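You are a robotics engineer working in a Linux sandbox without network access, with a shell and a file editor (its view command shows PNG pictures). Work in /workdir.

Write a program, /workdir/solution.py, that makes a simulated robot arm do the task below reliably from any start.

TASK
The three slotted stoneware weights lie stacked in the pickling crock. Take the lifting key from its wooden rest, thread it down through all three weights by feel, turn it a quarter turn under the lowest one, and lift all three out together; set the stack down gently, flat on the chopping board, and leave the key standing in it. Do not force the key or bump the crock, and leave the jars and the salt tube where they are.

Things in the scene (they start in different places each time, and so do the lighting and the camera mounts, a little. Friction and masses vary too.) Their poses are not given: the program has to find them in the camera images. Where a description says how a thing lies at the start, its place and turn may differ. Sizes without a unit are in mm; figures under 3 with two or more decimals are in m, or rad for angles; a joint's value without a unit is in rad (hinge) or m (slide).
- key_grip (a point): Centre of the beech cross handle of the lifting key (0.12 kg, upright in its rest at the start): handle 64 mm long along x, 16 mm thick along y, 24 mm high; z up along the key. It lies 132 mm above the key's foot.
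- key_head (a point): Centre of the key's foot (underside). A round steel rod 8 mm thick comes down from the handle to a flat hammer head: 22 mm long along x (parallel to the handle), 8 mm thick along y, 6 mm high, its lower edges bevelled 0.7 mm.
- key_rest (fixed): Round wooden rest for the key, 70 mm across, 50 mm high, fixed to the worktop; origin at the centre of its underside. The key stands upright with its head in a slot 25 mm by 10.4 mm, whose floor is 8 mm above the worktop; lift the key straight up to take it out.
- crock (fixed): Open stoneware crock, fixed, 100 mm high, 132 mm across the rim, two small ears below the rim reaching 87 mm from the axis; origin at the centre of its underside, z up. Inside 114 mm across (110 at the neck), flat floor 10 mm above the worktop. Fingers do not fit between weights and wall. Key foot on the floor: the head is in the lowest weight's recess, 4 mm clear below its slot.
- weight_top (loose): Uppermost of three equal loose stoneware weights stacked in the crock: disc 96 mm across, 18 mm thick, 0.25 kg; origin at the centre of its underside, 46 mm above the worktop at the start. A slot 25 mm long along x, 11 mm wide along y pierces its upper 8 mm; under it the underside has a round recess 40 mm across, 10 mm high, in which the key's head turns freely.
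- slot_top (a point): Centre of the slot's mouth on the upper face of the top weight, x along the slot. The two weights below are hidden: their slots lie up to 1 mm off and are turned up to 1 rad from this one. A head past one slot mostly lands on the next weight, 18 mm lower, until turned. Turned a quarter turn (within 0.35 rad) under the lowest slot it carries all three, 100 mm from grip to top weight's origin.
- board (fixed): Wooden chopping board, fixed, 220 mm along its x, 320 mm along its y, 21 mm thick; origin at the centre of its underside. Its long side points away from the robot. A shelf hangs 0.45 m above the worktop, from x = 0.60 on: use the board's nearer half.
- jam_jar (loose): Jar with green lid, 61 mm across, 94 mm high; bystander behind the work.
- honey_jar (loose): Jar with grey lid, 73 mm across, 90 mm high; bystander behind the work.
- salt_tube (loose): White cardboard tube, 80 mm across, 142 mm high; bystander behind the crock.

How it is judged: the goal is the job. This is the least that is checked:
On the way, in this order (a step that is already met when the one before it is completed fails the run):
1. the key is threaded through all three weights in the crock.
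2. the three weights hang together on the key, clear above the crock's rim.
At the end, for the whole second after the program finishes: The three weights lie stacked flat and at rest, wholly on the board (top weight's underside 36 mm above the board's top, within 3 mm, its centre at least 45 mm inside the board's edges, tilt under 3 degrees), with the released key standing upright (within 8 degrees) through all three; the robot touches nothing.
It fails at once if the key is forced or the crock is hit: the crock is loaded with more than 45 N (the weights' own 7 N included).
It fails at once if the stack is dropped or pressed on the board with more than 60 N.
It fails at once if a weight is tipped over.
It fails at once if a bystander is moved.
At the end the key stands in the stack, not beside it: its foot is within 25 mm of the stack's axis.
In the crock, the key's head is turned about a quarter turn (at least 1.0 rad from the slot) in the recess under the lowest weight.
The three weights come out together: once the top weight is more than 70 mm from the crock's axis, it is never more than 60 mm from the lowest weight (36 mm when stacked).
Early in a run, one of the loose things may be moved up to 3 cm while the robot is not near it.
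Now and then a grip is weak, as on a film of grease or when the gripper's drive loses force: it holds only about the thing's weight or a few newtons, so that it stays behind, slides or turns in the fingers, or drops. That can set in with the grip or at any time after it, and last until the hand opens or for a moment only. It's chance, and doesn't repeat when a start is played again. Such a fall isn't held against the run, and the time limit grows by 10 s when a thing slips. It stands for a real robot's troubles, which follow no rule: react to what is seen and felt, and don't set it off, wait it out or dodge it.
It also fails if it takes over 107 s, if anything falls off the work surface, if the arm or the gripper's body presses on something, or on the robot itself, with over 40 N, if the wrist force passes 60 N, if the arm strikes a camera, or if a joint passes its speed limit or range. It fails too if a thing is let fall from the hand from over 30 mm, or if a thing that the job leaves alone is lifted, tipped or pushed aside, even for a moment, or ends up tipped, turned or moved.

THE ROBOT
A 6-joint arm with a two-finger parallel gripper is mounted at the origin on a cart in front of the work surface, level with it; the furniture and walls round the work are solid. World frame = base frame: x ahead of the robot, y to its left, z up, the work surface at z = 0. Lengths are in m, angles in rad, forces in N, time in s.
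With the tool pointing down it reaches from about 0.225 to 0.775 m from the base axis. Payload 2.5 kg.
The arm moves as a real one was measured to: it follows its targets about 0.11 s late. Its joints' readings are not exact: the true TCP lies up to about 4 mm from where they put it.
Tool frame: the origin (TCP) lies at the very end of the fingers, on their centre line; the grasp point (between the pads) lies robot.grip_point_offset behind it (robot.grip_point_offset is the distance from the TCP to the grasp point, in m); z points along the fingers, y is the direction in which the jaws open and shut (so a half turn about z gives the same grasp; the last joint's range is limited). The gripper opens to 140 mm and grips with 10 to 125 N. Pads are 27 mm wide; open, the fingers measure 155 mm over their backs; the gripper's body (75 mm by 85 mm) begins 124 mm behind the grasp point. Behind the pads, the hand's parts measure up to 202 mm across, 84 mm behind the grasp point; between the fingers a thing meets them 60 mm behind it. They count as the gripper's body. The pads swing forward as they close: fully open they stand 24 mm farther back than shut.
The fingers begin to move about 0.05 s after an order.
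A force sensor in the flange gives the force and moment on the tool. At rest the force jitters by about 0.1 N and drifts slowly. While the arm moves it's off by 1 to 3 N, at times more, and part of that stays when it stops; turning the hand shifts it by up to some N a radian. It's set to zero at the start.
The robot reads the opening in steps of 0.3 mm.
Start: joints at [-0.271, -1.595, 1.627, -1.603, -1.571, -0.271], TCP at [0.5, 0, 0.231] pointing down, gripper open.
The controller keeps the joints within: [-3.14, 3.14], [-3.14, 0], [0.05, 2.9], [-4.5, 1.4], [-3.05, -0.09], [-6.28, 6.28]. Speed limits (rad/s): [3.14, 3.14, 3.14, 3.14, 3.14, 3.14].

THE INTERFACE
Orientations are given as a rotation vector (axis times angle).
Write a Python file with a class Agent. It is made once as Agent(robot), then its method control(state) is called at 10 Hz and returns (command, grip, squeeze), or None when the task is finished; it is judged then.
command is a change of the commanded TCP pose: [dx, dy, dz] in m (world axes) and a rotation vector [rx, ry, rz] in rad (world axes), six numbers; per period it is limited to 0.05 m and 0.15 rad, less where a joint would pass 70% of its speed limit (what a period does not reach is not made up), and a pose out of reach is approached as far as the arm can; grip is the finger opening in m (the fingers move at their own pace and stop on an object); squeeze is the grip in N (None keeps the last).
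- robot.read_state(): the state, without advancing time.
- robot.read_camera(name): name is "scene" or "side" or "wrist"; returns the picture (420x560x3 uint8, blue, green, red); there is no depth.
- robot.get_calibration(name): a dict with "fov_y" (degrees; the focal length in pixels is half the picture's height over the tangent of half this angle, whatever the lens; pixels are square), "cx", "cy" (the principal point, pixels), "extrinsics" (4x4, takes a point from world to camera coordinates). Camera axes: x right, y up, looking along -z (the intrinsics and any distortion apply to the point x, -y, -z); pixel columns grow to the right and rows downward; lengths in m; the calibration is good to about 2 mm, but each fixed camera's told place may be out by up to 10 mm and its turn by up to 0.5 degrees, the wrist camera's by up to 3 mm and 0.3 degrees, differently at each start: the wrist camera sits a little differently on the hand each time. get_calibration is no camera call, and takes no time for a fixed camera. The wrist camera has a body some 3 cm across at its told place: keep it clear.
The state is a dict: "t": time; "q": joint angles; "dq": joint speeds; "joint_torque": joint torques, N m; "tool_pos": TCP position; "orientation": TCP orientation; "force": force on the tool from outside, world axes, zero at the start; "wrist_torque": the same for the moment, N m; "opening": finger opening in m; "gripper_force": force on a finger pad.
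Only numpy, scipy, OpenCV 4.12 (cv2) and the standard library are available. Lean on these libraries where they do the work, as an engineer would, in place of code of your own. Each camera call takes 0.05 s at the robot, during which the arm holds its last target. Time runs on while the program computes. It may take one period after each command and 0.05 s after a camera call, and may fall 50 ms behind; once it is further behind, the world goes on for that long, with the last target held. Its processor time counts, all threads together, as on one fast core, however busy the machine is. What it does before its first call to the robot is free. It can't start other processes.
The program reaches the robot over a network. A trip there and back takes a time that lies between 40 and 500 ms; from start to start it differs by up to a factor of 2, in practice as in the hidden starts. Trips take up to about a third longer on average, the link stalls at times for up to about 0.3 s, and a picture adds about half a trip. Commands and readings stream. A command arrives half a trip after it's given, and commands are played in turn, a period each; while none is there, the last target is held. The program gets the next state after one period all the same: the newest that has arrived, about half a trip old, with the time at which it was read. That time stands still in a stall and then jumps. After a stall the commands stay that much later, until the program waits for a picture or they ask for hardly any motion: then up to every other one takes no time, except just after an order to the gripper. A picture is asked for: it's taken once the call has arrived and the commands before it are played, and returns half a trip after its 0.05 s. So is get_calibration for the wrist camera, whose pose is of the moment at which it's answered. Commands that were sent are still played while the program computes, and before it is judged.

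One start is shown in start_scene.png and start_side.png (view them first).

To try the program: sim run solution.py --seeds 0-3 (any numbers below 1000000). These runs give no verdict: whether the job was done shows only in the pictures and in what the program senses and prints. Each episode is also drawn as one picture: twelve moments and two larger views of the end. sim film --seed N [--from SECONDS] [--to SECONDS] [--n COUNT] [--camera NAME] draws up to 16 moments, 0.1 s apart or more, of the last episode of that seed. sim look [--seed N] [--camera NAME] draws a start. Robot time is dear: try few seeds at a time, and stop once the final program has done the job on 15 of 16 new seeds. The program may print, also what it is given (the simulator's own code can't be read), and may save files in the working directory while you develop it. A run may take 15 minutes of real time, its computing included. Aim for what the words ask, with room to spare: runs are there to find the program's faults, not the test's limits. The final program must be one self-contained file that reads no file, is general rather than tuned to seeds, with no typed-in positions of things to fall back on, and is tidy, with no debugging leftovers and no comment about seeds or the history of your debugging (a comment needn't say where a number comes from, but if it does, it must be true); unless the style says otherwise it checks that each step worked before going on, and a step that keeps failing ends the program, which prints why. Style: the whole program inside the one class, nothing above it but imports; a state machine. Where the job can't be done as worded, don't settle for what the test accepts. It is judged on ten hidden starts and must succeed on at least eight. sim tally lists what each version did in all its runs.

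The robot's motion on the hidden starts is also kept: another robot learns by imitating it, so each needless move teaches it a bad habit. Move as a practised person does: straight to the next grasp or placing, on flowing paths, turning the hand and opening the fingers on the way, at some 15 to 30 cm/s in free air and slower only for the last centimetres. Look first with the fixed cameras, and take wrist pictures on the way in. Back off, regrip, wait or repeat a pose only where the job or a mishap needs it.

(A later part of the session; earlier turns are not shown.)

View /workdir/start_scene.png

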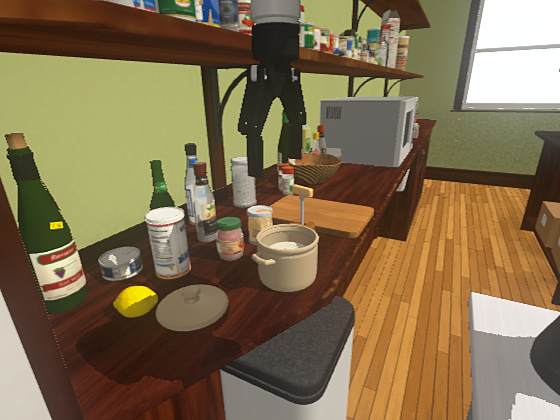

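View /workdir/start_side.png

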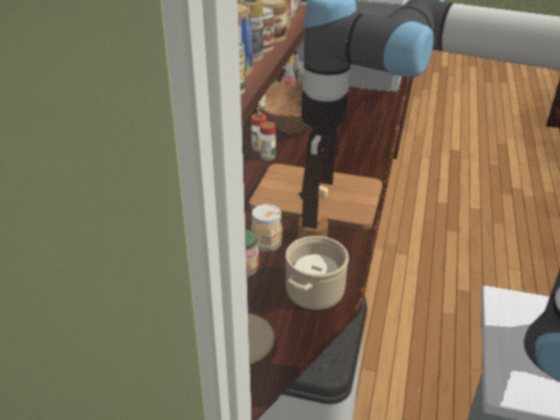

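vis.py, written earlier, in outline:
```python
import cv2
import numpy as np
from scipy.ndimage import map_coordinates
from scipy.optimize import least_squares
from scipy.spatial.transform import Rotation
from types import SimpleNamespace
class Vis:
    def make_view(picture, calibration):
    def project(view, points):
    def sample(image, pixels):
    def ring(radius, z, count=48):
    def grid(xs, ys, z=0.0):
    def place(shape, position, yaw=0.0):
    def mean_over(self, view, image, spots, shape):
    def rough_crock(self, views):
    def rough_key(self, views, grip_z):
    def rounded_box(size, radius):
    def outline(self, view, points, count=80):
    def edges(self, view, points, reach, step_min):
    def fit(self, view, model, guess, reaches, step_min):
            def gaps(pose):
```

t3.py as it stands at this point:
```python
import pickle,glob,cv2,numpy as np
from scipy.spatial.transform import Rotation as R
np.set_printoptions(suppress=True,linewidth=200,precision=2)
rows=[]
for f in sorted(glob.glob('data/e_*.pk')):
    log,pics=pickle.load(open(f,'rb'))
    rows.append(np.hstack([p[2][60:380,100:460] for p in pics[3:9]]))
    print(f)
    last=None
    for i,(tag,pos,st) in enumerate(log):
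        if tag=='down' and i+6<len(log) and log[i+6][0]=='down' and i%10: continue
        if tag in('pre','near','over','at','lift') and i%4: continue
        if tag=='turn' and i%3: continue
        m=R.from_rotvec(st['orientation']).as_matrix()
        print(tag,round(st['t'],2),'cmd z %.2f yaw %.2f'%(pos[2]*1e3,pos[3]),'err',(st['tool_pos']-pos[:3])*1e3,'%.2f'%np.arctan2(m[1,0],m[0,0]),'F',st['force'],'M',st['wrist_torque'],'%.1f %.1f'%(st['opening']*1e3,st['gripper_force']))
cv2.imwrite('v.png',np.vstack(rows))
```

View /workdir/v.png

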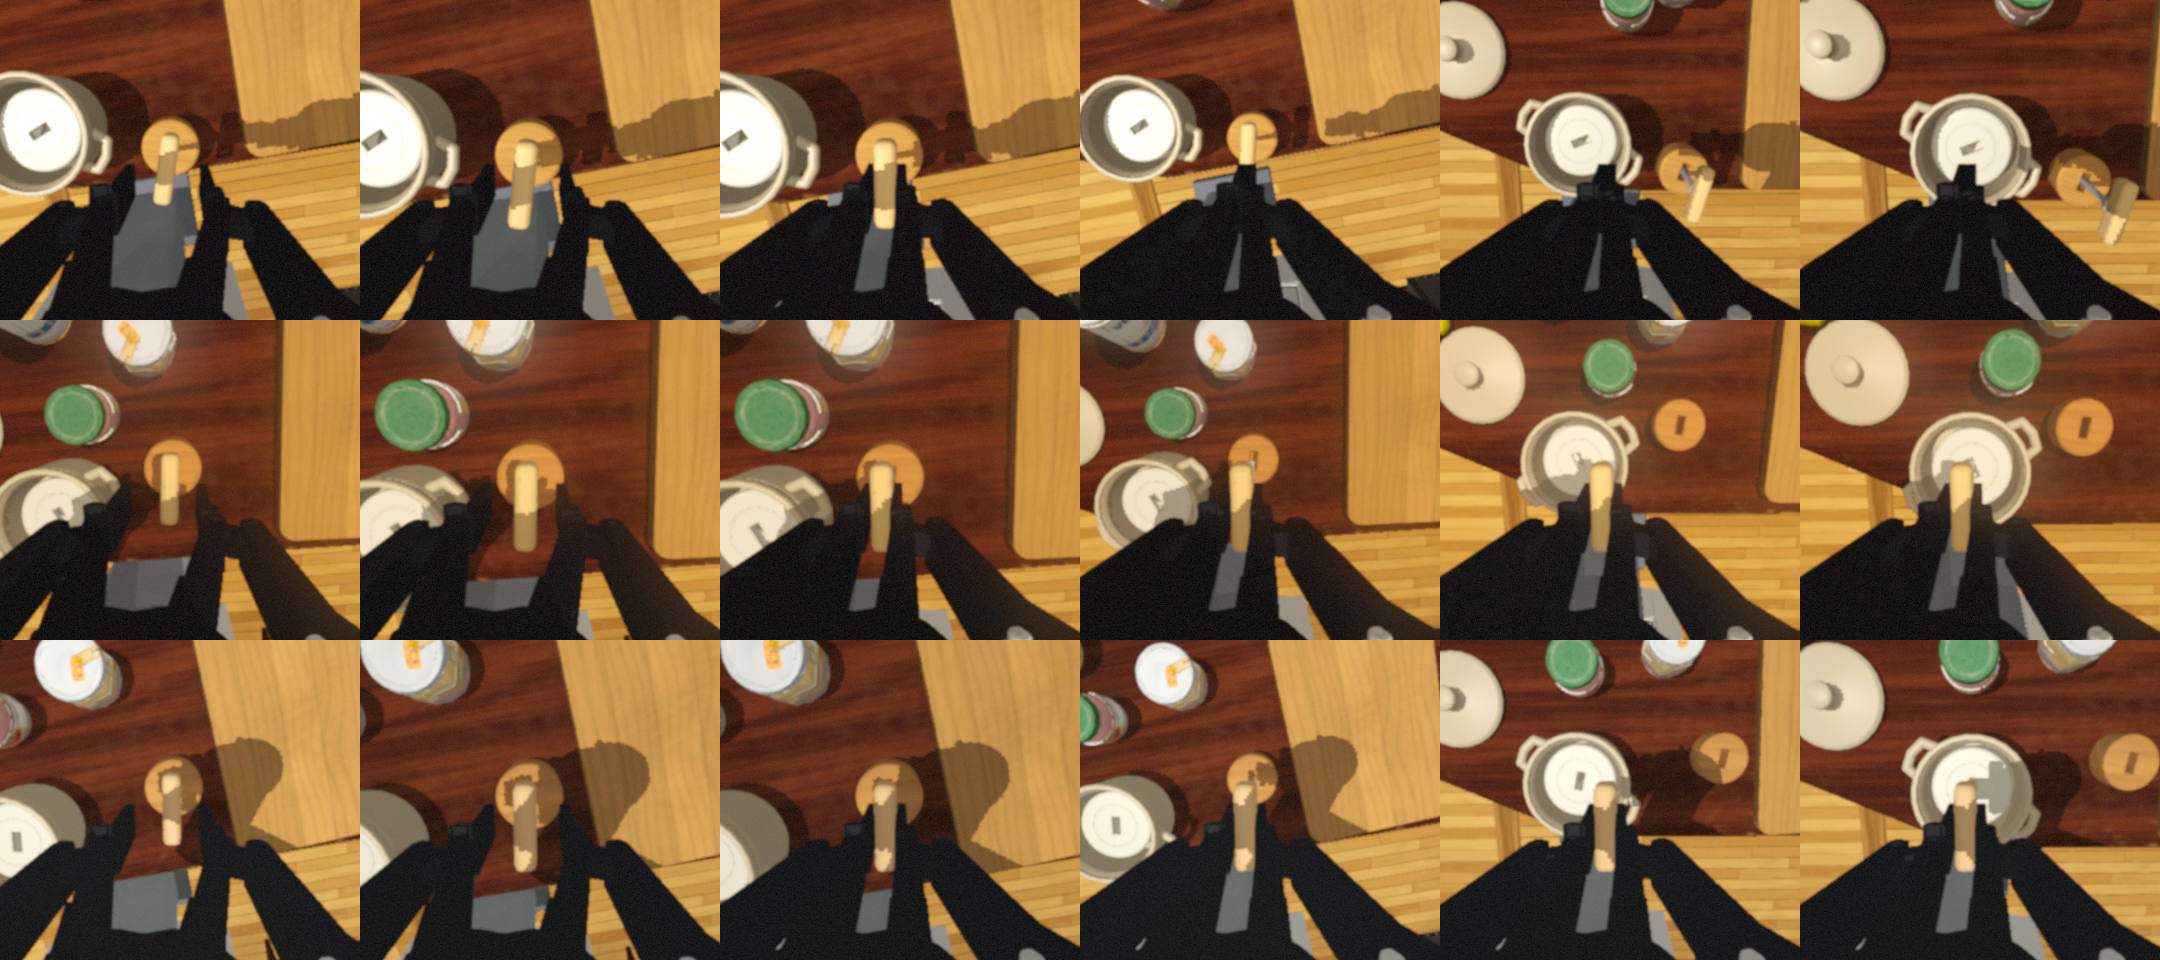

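```bash
cd /workdir; cat > t4.py <<'E'
import pickle
from vis import *
D=pickle.load(open('starts.pk','rb')); V=Vis(); d=D[2]; T=[]
for c in ('scene','side'):
    v=V.make_view(d[c],d[c+'_cal']); im=cv2.resize(d[c],None,fx=1.7,fy=1.7)
    for x,col in ((.6,(0,255,0)),(.65,(255,255,0)),(.7,(0,0,255))):
        p=V.project(v,np.array([[x,-.8,.45],[x,.3,.45]]))*1.7
        cv2.line(im,tuple(np.int32(p[0])),tuple(np.int32(p[1])),col,1)
    T.append(im)
m=np.mean([d['wrist'] for d in D],0).astype(np.uint8)
w=cv2.resize(np.clip(D[2]['wrist'][200:].astype(float)**.6*9,0,255).astype(np.uint8),(1904,748),interpolation=cv2.INTER_CUBIC)
cv2.imwrite('v.png',np.vstack([np.hstack(T),w]))
E
python3 t4.py
```

View /workdir/v.png

View /workdir/pics/film_23_1.png

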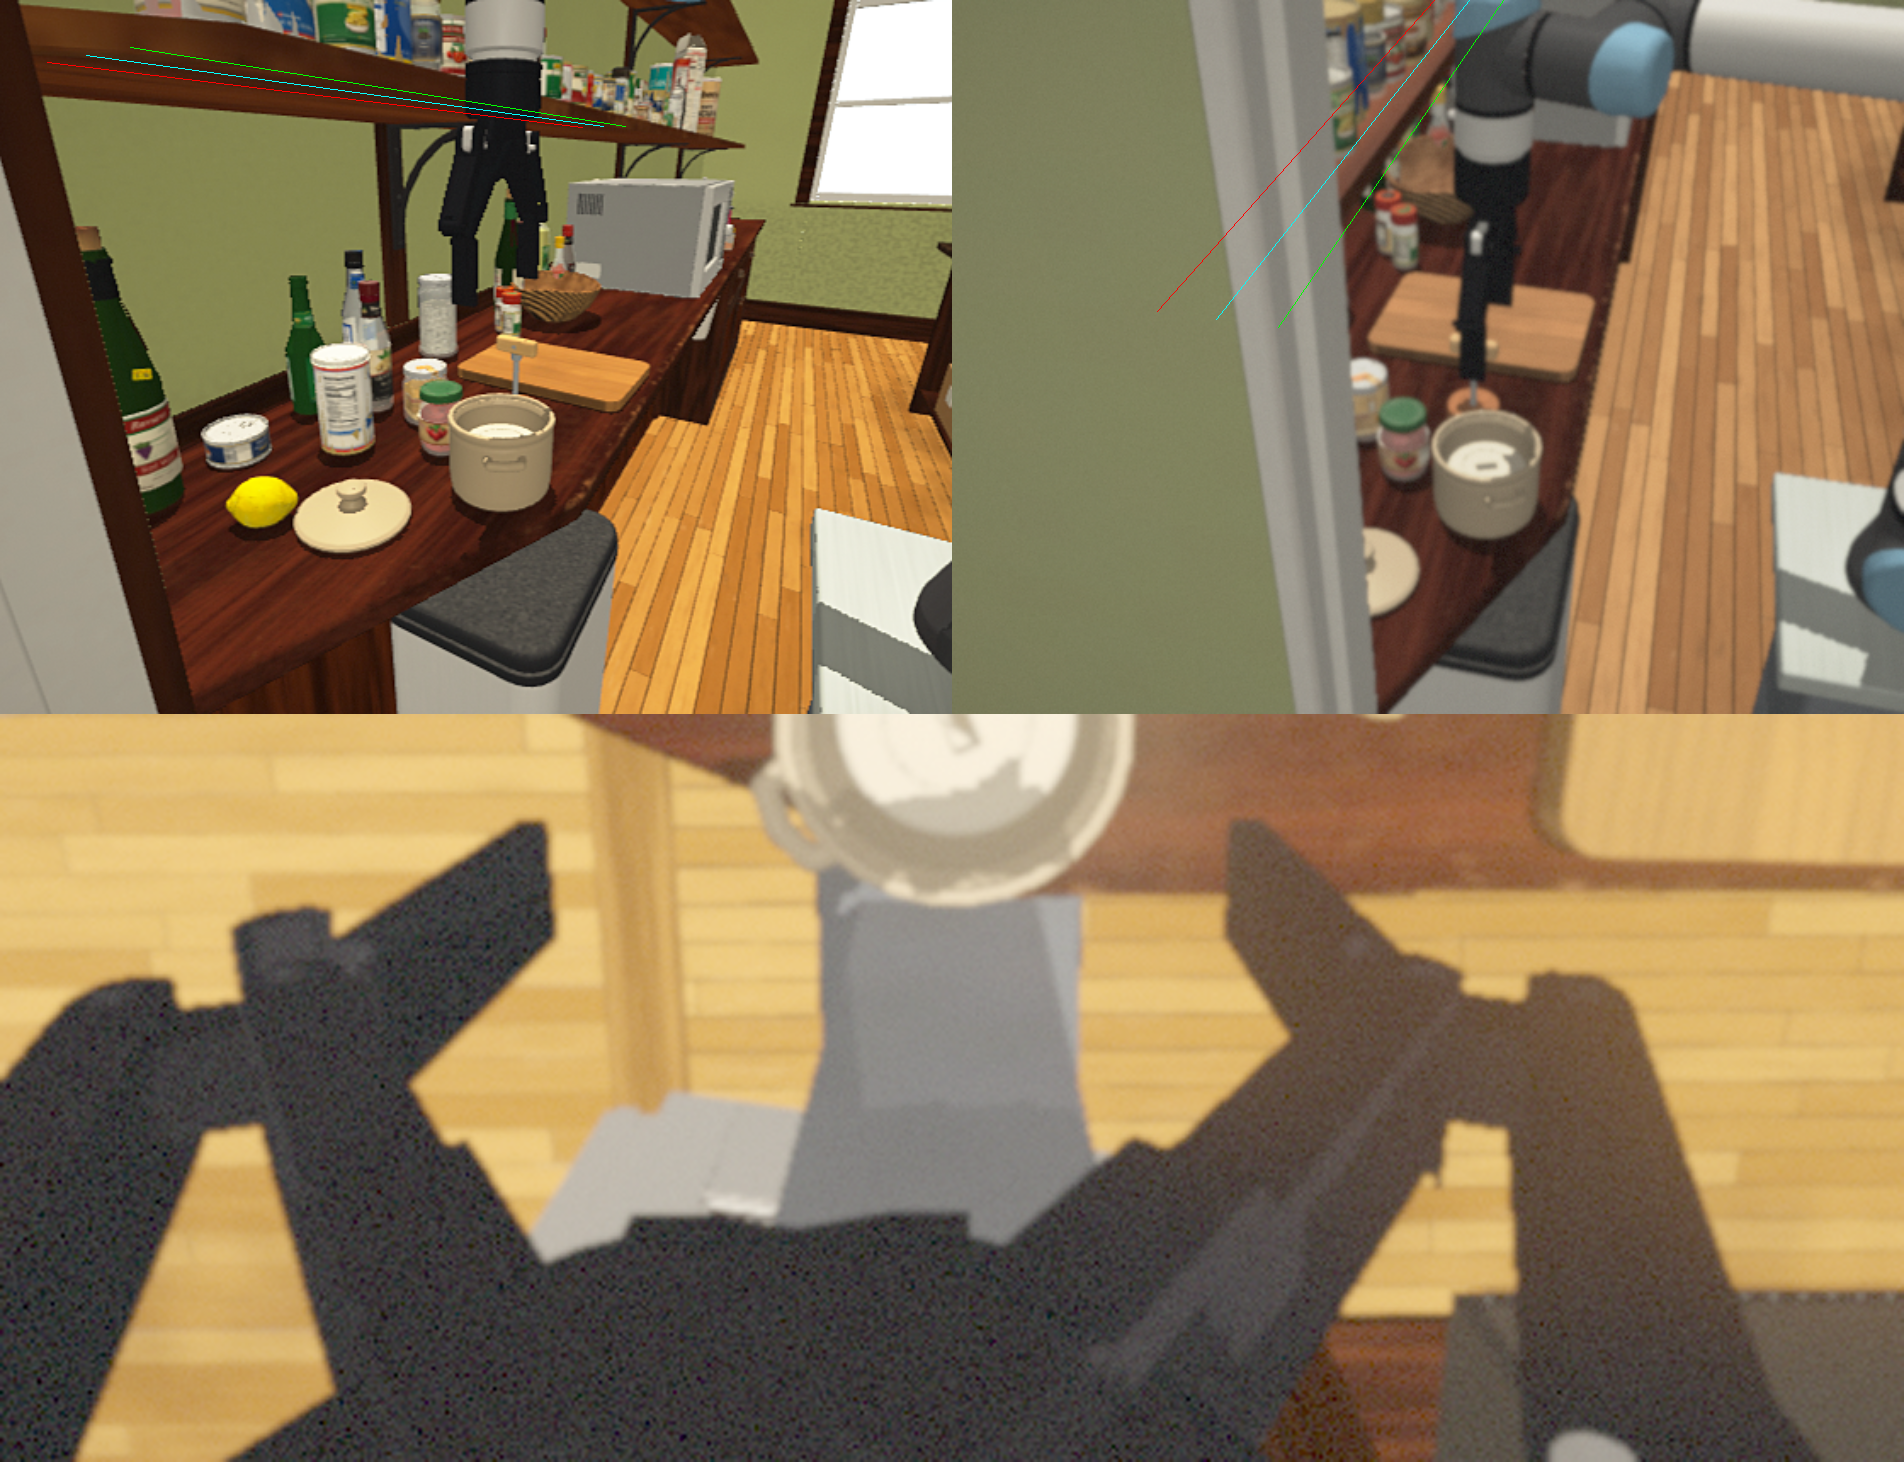

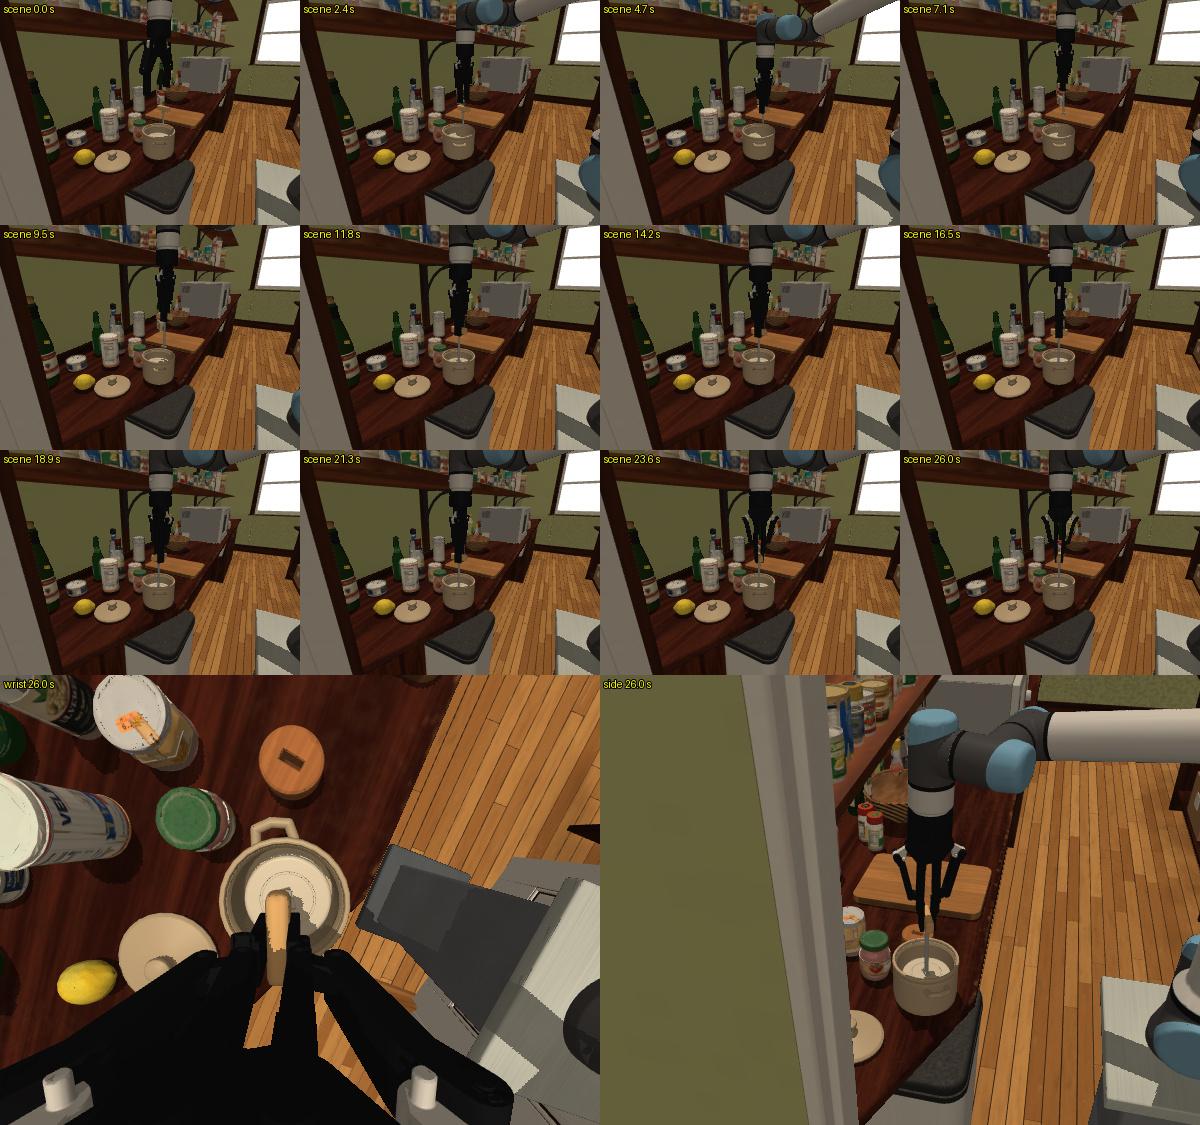

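```bash
cd /workdir; cat > t5.py <<'E'
import pickle,glob
from vis import *
np.set_printoptions(suppress=True,linewidth=200,precision=2)
D=pickle.load(open('starts.pk','rb')); V=Vis(); T=[]
# silhouette segments of the open pads, hand frame (x ahead, y left, z up from TCP)
def segs():
    out=[]
    for s in (1,-1):
        out+= [((-.009,s*.07,.024),(.009,s*.07,.024)), ((.0135,s*.0775,.032),(.0135,s*.0775,.06)), ((-.0135,s*.07,.03),(-.0135,s*.07,.055))]
    return np.array(out)
S=segs(); P=(S[:,:1]+(S[:,1:]-S[:,:1])*np.linspace(0,1,8)[:,None]).reshape(-1,3); Tn=np.repeat(S[:,1]-S[:,0],8,0)
res=[]
for d in D:
    v=V.make_view(d['wrist'],d['wrist_cal']); tcp=d['st']['tool_pos']; sh=np.zeros(3)
    for reach in (8,3):
        px=V.project(v,P+tcp+sh); t=V.project(v,P+tcp+sh+Tn*.01)-px; n=t[:,::-1]*[1,-1]; n/=np.linalg.norm(n,axis=1)[:,None]
        off=np.arange(-reach,reach+.01,.25); pr=V.sample(v.colour[...,2],px[:,None]+n[:,None]*off[:,None])
        sl=np.abs(np.gradient(pr,axis=1)); b=(sl/(pr+20)).argmax(1); w=sl**2*(np.abs(off-off[b,None])<=2.5); e=px+n*((w*off).sum(1)/w.sum(1))[:,None]
        r=least_squares(lambda s:((V.project(v,P+tcp+s)-e)*n).sum(1),sh,loss='cauchy',f_scale=.7,x_scale=1e-3); sh=r.x
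    res.append(sh*1e3); print(sh*1e3,r.fun.reshape(6,8).mean(1),r.fun.reshape(6,8).std(1))
print(np.mean(res,0),np.std(res,0))
# slot
def slot_score(v,c):
    L=np.log(v.colour.mean(2)); yaws=np.arange(-90,90,2)*np.pi/180
    g=V.grid
    ins=np.vstack([g(np.linspace(-.0105,.0105,9),[-.004,.004]),g([-.011,.011],[-.003,0,.003])])
    out=np.vstack([g(np.linspace(-.0105,.0105,9),[-.0075,.0075]),g([-.0145,.0145],[-.003,0,.003])])
    spots=g(*[np.arange(-.001,.0011,.0005)]*2)+[*c,.064]
    sc=[]
    for y in yaws:
        f=lambda im,sh:V.sample(im,V.project(v,spots[:,None]+V.place(sh,0,y)))
        sc.append(np.tanh((f(L,out)-f(L,ins))/.04).mean(1).max())
    return yaws,np.array(sc)
for d in D:
    vs=[V.make_view(d[c],d[c+'_cal']) for c in ('scene','side','wrist')]; w=vs[-1]
    c,cs=V.rough_crock(vs)
    cp,cq=V.fit(w,lambda p:V.ring(.066,.096)+[p[0],p[1],0],c[:2],(8,3),.1)
    wp,wq=V.fit(w,lambda p:V.ring(.048,.063)+[p[0],p[1],0],cp,(6,3,2),.03)
    ys,sc=slot_score(w,wp); y=ys[sc.argmax()]; far=np.abs(np.sin(ys-y))>.45
    print(round(y,2),sc.max().round(2),sc[far].max().round(2))
    a=np.linspace(.03,-.03,300); G=np.stack([*np.meshgrid(a,a,indexing='ij'),np.zeros((300,300))],-1)+[*wp,.064]
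    im=V.sample(w.colour,V.project(w,G)); im=cv2.normalize(im,None,0,255,cv2.NORM_MINMAX).astype(np.uint8)
    q=V.place(np.array([[1,1,0],[1,-1,0],[-1,-1,0],[-1,1,0]])*[.0125,.0055,0],0,y)
    for p in q: cv2.circle(im,(int(150-p[1]*5000),int(150-p[0]*5000)),2,(0,0,255),-1)
    T.append(im)
cv2.imwrite('v.png',np.vstack([np.hstack(T[i*5:i*5+5]) for i in range(4)]))
T=[]
H=V.rounded_box([.064,.016,.024],.006)
for f in sorted(glob.glob('data/e_*.pk')):
    log,pics=pickle.load(open(f,'rb')); r=[]
    for i in (3,4,5,8):
        _,_,im,cal,st,pos=pics[i]; v=V.make_view(im,cal); z=.14 if i<8 else pos[2]+.022
        hm=lambda p:V.place(H,[p[0],p[1],z],p[2])
        hp,q=V.fit(v,hm,pos[[0,1,3]],(6,3,2),.06); print(i,(hp-pos[[0,1,3]])*1e3,q)
        o=np.array([235,170]); s=5; im=cv2.resize(im[170:310,235:305],None,fx=s,fy=s,interpolation=cv2.INTER_CUBIC)
        h=cv2.convexHull(V.project(v,hm(hp)).astype(np.float32))[:,0]
        cv2.polylines(im,[np.int32(((h-o+.5)*s-.5)*16)],True,(0,255,0),1,cv2.LINE_AA,4)
        for p in V.last[0]: cv2.circle(im,tuple(np.int32((p-o+.5)*s-.5)),2,(0,0,255),-1)
        T.append(im)
cv2.imwrite('v2.png',np.vstack([np.hstack(T[i*6:i*6+6]) for i in range(2)]))
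E
python3 t5.py
```

View /workdir/v.png

View /workdir/v2.png

```text
[ 0.15 -0.35  2.27] [ 0.02 -2.35  0.34  0.06  2.28 -0.3 ] [0.14 0.07 0.06 0.42 0.13 0.13]
[-0.29  0.09  4.36] [-0.13 -0.54  2.2  -0.34 -0.04 -2.17] [0.19 0.15 0.04 0.43 0.15 0.07]
[-1.23  2.24  3.09] [-0.11 -1.26  2.19 -0.2  -0.   -2.  ] [0.2  0.14 0.02 0.28 0.12 0.05]
[-0.8  -0.28  3.36] [ 0.05 -2.76  0.45  0.15  0.71 -1.6 ] [0.22 0.08 0.15 0.4  0.42 0.03]
[-0.72  0.75  3.71] [-0.11 -0.55  2.16 -0.2  -0.04 -2.15] [0.15 0.15 0.03 0.3  0.14 0.03]
[ 1.79 -0.58  1.79] [ 0.03 -0.15  2.21  0.03  0.22 -2.13] [0.23 0.13 0.05 0.25 0.12 0.05]
[-0.78 -0.69  5.  ] [-0.11 -0.38  2.26 -0.12 -0.05 -2.25] [0.26 0.14 0.03 0.21 0.36 0.07]
[0.35 0.14 0.21] [-0.12 -0.75  1.9  -0.17 -0.08 -2.15] [0.17 0.14 0.02 0.28 0.23 0.06]
[ 0.03 -1.16  2.95] [-0.11 -0.43  2.08 -0.17  0.01 -1.93] [0.19 0.12 0.05 0.24 0.14 0.09]
[-1.17  1.03  3.43] [ 0.06 -0.09  2.27  0.09  0.48 -2.03] [0.2  0.19 0.03 0.19 0.33 0.04]
[-1.1   2.2   1.41] [-0.02 -0.29  1.74  0.01  0.12 -2.28] [0.18 0.16 0.04 0.35 0.09 0.16]
[-0.01 -0.95  1.52] [-0.01 -2.31  0.35 -0.    2.26 -0.37] [0.25 0.06 0.2  0.29 0.07 0.09]
[0.46 0.52 4.88] [-0.09 -0.35  2.26 -0.13  0.04 -2.13] [0.22 0.12 0.03 0.23 0.19 0.04]
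[-0.22 -1.56  3.52] [-0.06 -0.28  2.15 -0.09  0.13 -1.94] [0.17 0.12 0.07 0.35 0.27 0.04]
[-1.3  -0.43  2.92] [-0.15 -0.75  2.13 -0.26 -0.05 -1.94] [0.21 0.11 0.07 0.32 0.18 0.09]
[-0.01  2.97  4.22] [-0.07 -0.31  2.01 -0.07  0.09 -1.94] [0.19 0.13 0.1  0.27 0.15 0.09]
[0.1  0.79 3.21] [-0.05 -2.25  0.24 -0.27  2.07 -0.7 ] [0.18 0.07 0.04 0.67 0.1  0.06]
[1.2  0.63 4.73] [ 0.08 -0.05  2.28  0.15  0.44 -2.11] [0.2  0.13 0.07 0.34 0.2  0.04]
[ 0.24 -0.19  4.69] [-0.01 -1.96  0.59  0.01  1.66 -0.58] [0.17 0.09 0.26 0.4  0.31 0.11]
[-0.88  1.66  2.25] [ 0.09 -0.01  2.42  0.17  0.45 -2.04] [0.18 0.08 0.02 0.27 0.12 0.06]
[-0.21  0.34  3.18] [0.79 1.18 1.27]
-1.26 0.91 0.83
-0.52 0.96 0.72
0.24 0.97 0.89
-0.24 0.67 0.57
0.38 0.62 0.4
-0.8 0.92 0.85
-0.45 0.95 0.84
-1.22 0.99 0.88
1.01 0.97 0.78
0.38 0.93 0.62
0.28 0.84 0.63
-1.12 1.0 0.89
-0.87 0.97 0.85
-1.01 0.9 0.87
0.73 0.74 0.58
-0.84 0.91 0.83
0.35 0.97 0.82
-0.03 0.99 0.9
-0.21 0.89 0.74
-0.45 1.0 0.83
3 [ -2.78   1.01 -28.36] 0.325
4 [ 1.46 -0.21 -8.96] 0.2625
5 [  2.05   1.03 -47.71] 0.2875
8 [0. 0. 0.] 0
3 [-0.84 -0.79  0.63] 0.725
4 [  0.49  -0.42 -10.6 ] 0.8
5 [  0.36   1.49 -14.99] 0.3875
8 [0. 0. 0.] 0
3 [-1.79 -2.79  4.98] 0.975
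4 [ 0.4  -0.39  8.76] 0.975
5 [ 0.71 -0.81  0.64] 0.375
8 [0. 0. 0.] 0
```

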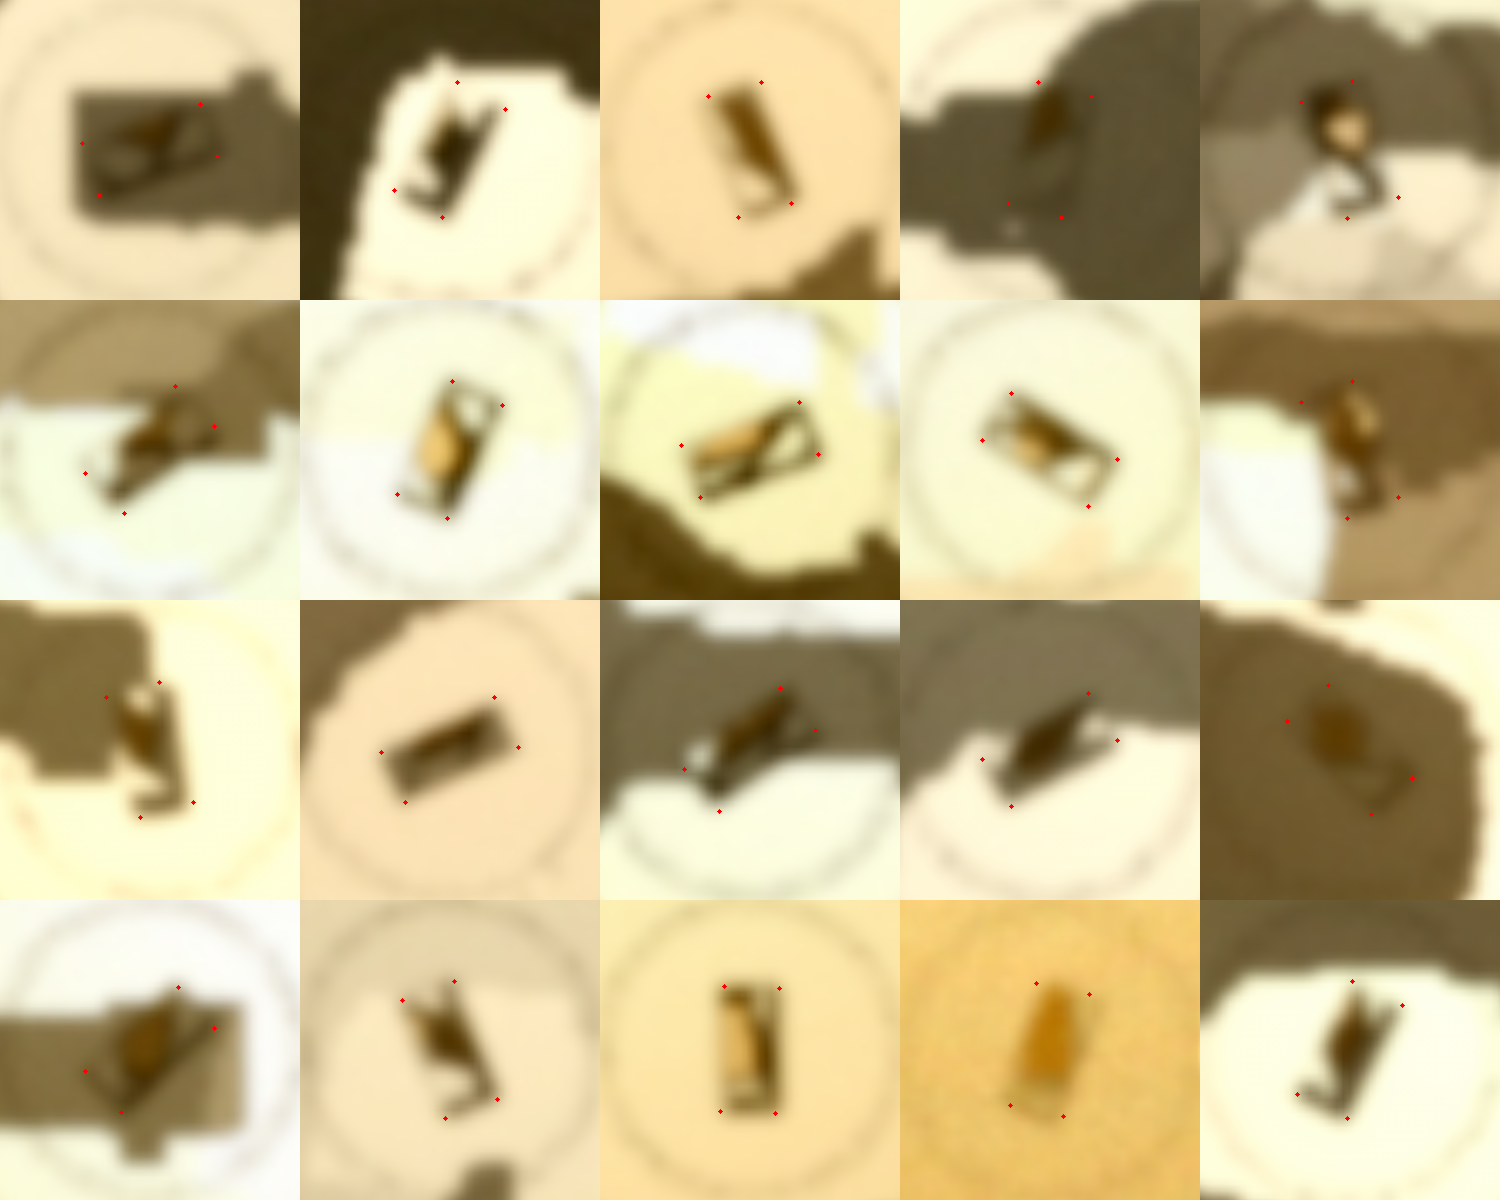

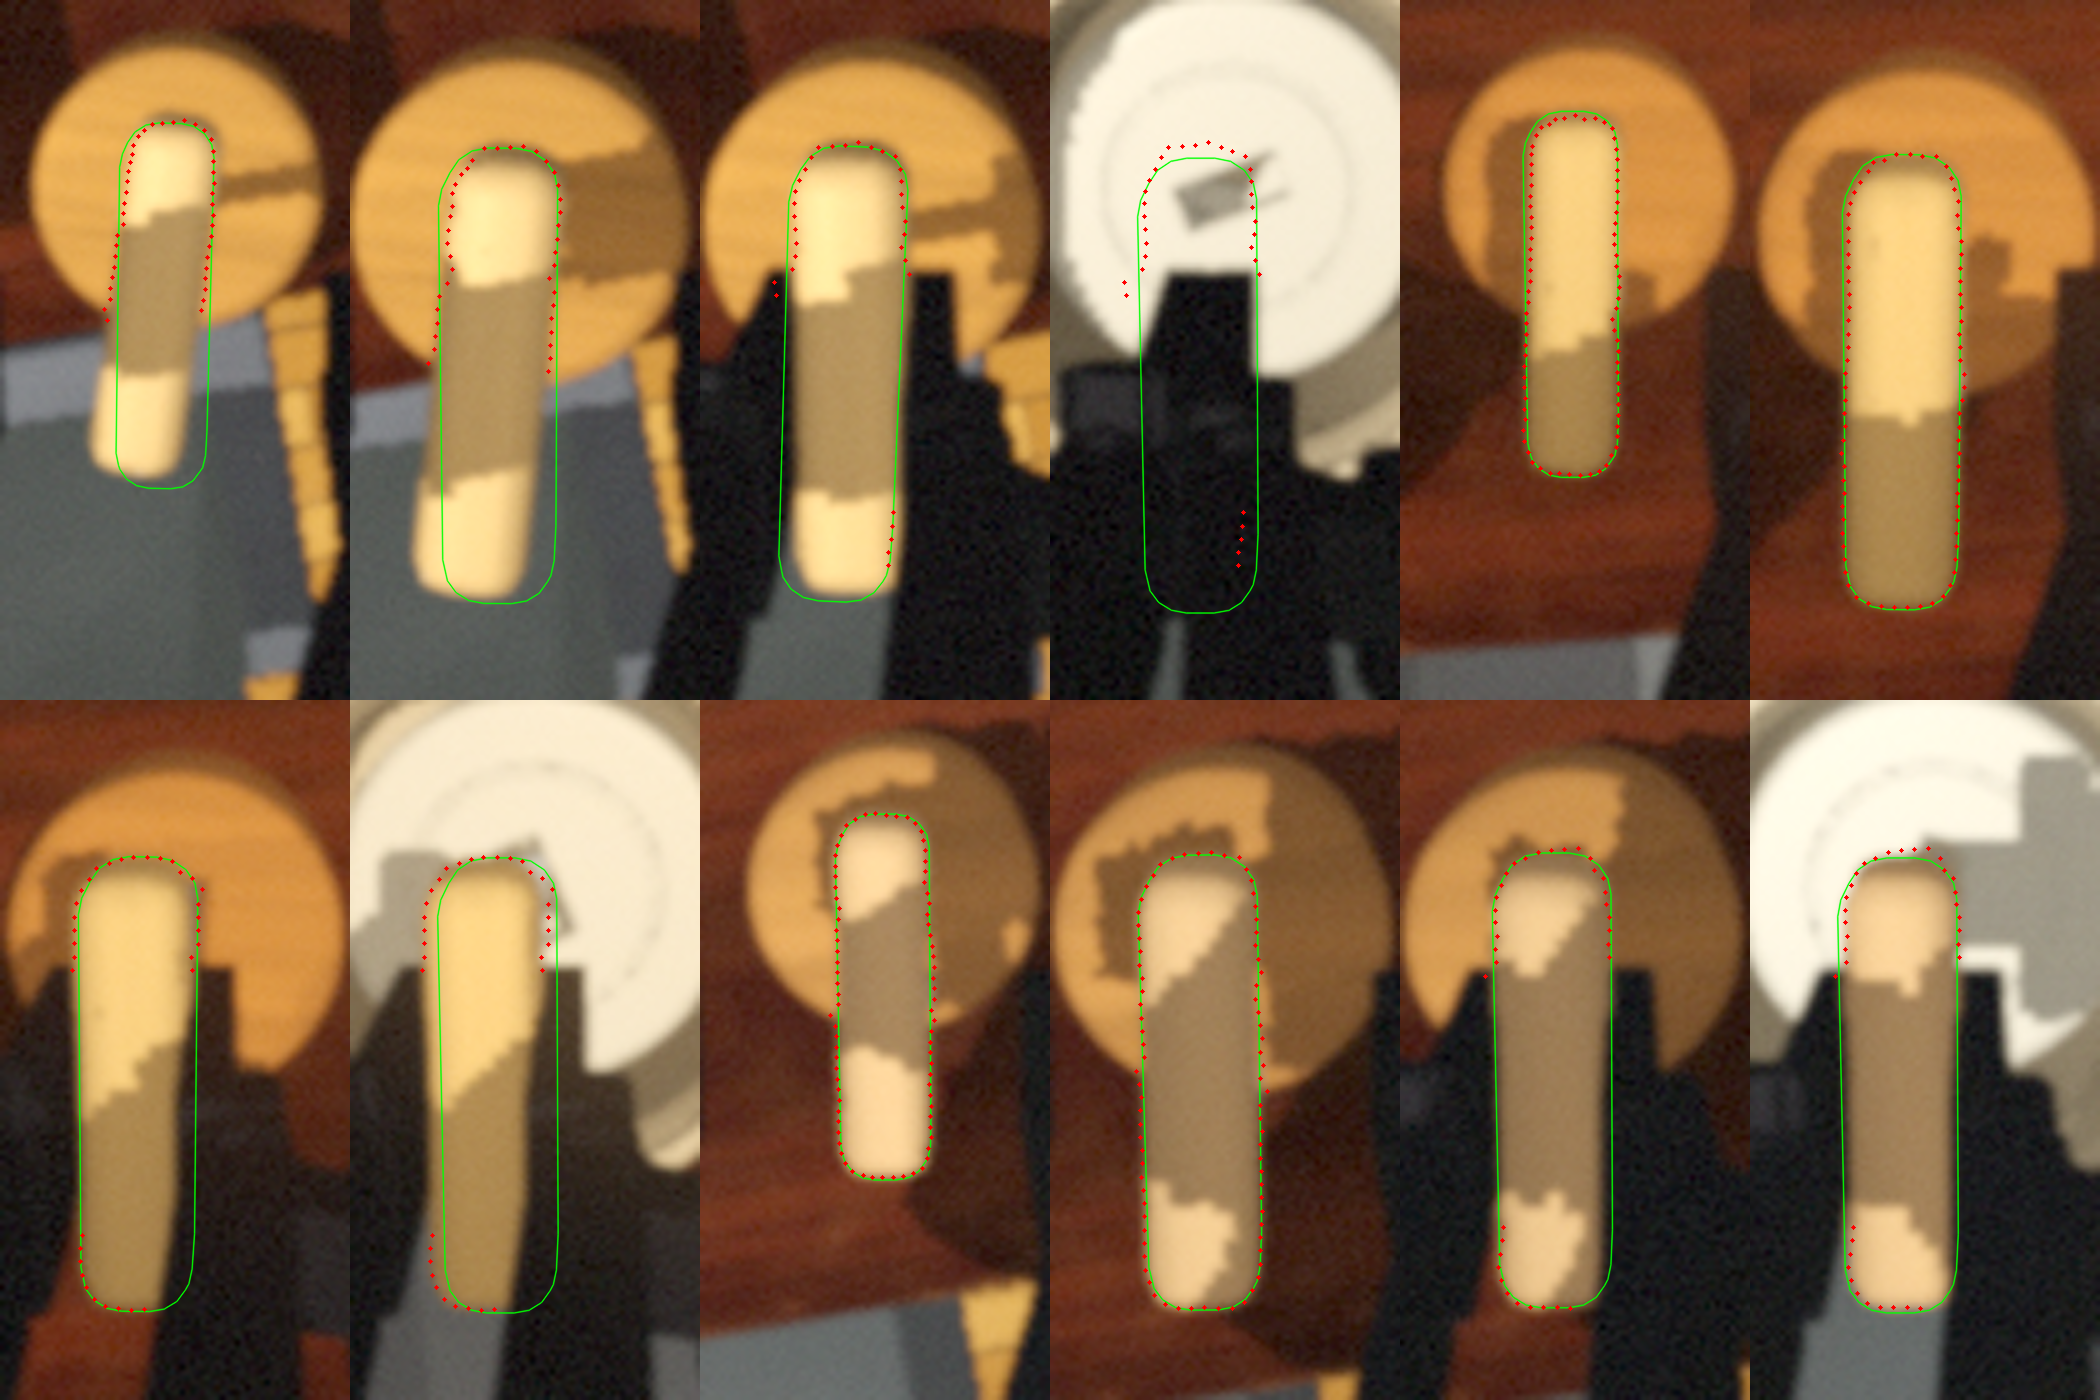

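```bash
cd /workdir; cat > t6.py <<'E'
import pickle,glob
from vis import *
np.set_printoptions(suppress=True,linewidth=200,precision=2)
D=pickle.load(open('starts.pk','rb')); V=Vis()
def model(g,w,t,z):
    out=[]
    for s in (1,-1):
        out+= [((-.009,s*g,z),(.009,s*g,z)), ((w,s*(g+t),.032),(w,s*(g+t),.06)), ((-w,s*g,.032),(-w,s*g,.055))]
    S=np.array(out)
    return (S[:,:1]+(S[:,1:]-S[:,:1])*np.linspace(0,1,8)[:,None]).reshape(-1,3), np.repeat(S[:,1]-S[:,0],8,0)
P,Tn=model(.07,.0135,.0075,.024); obs=[]
for d in D:
    v=V.make_view(d['wrist'],d['wrist_cal']); tcp=d['st']['tool_pos']; sh=np.zeros(3)
    for reach in (8,5):
        px=V.project(v,P+tcp+sh); t=V.project(v,P+tcp+sh+Tn*.01)-px; n=t[:,::-1]*[1,-1]; n/=np.linalg.norm(n,axis=1)[:,None]
        off=np.arange(-reach,reach+.01,.25); pr=V.sample(v.colour[...,2],px[:,None]+n[:,None]*off[:,None])
        sl=np.abs(np.gradient(pr,axis=1)); b=(sl/(pr+20)).argmax(1); w=sl**2*(np.abs(off-off[b,None])<=2.5); e=px+n*((w*off).sum(1)/w.sum(1))[:,None]
        r=least_squares(lambda s:((V.project(v,P+tcp+s)-e)*n).sum(1),sh,x_scale=1e-3); sh=r.x
    obs.append((v,tcp,e,n))
def run(P):
    o=[];f=[]
    for v,tcp,e,n in obs:
        r=least_squares(lambda s:((V.project(v,P+tcp+s)-e)*n).sum(1),np.zeros(3),x_scale=1e-3,loss='soft_l1',f_scale=.5); o.append(r.x*1e3); f.append(r.fun.reshape(6,8).mean(1))
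    return np.array(o),np.array(f)
def cost(p):
    P=model(*p)[0]
    return np.concatenate([((V.project(v,P+tcp)-e)*n).sum(1) for v,tcp,e,n in obs])
for fix in ('g','z'):
    mk=(lambda p:(.07,*p)) if fix=='g' else (lambda p:(*p,.024))
    r=least_squares(lambda p:cost(mk(p)),[.0135,.0075,.024] if fix=='g' else [.07,.0135,.0075],x_scale=1e-3); print(np.array(mk(r.x))*1e3)
    o,f=run(model(*mk(r.x))[0]); print(o.mean(0),o.std(0),f.mean(0),f.std(0))
print(o)
for g,w,t,z in ((.07,.0135,.0075,.027),(.07,.0135,.009,.027),(.07,.0135,.01,.027)):
    o,f=run(model(g,w,t,z)[0]); print(t,o.mean(0),o.std(0),f.mean(0),f.std(0))
E
python3 t6.py
```

```text
[70.   11.64  8.54 27.27]
[ 0.08  0.3  -0.05] [1.23 1.17 1.27] [-0.08  0.01 -0.11 -0.24  0.04 -0.18] [0.12 0.19 0.22 0.38 0.34 0.17]
[71.06 12.82  5.89 24.  ]
[0.02 0.39 0.32] [1.22 1.18 1.29] [-0.16 -0.27 -0.01 -0.41 -0.36 -0.05] [0.12 0.21 0.2  0.4  0.34 0.14]
[[-1.68 -0.19 -0.66]
 [ 0.65  0.19  1.41]
 [-0.7   2.3   0.22]
 [-1.16 -0.71  1.33]
 [ 0.23  0.77  0.88]
 [ 2.73 -0.5  -1.18]
 [ 0.22 -0.66  2.09]
 [ 0.99  0.07 -2.64]
 [ 0.66 -1.05 -0.04]
 [-0.31  1.2   0.38]
 [-1.09  2.05 -1.17]
 [-1.85 -0.8  -1.45]
 [ 1.46  0.64  1.93]
 [ 0.52 -1.43  0.58]
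 [-0.72 -0.32 -0.05]
 [ 0.69  3.07  1.34]
 [-1.24  0.8   0.38]
 [ 2.18  0.74  1.9 ]
 [-1.16 -0.16  1.88]
 [ 0.07  1.82 -0.76]]
0.0075 [-0.46  0.35  0.17] [1.21 1.18 1.28] [-0.04 -0.97  2.45 -0.14  0.51 -2.34] [0.04 0.47 0.47 0.34 0.2  0.25]
0.009 [-1.57  0.38  0.13] [1.24 1.18 1.28] [-0.01 -0.74  3.63 -0.08  0.7  -3.34] [0.04 0.38 0.42 0.33 0.31 0.25]
0.01 [-2.28  0.4   0.1 ] [1.26 1.18 1.28] [-0.   -0.62  4.38 -0.04  0.86 -3.99] [0.04 0.31 0.39 0.33 0.38 0.27]
```

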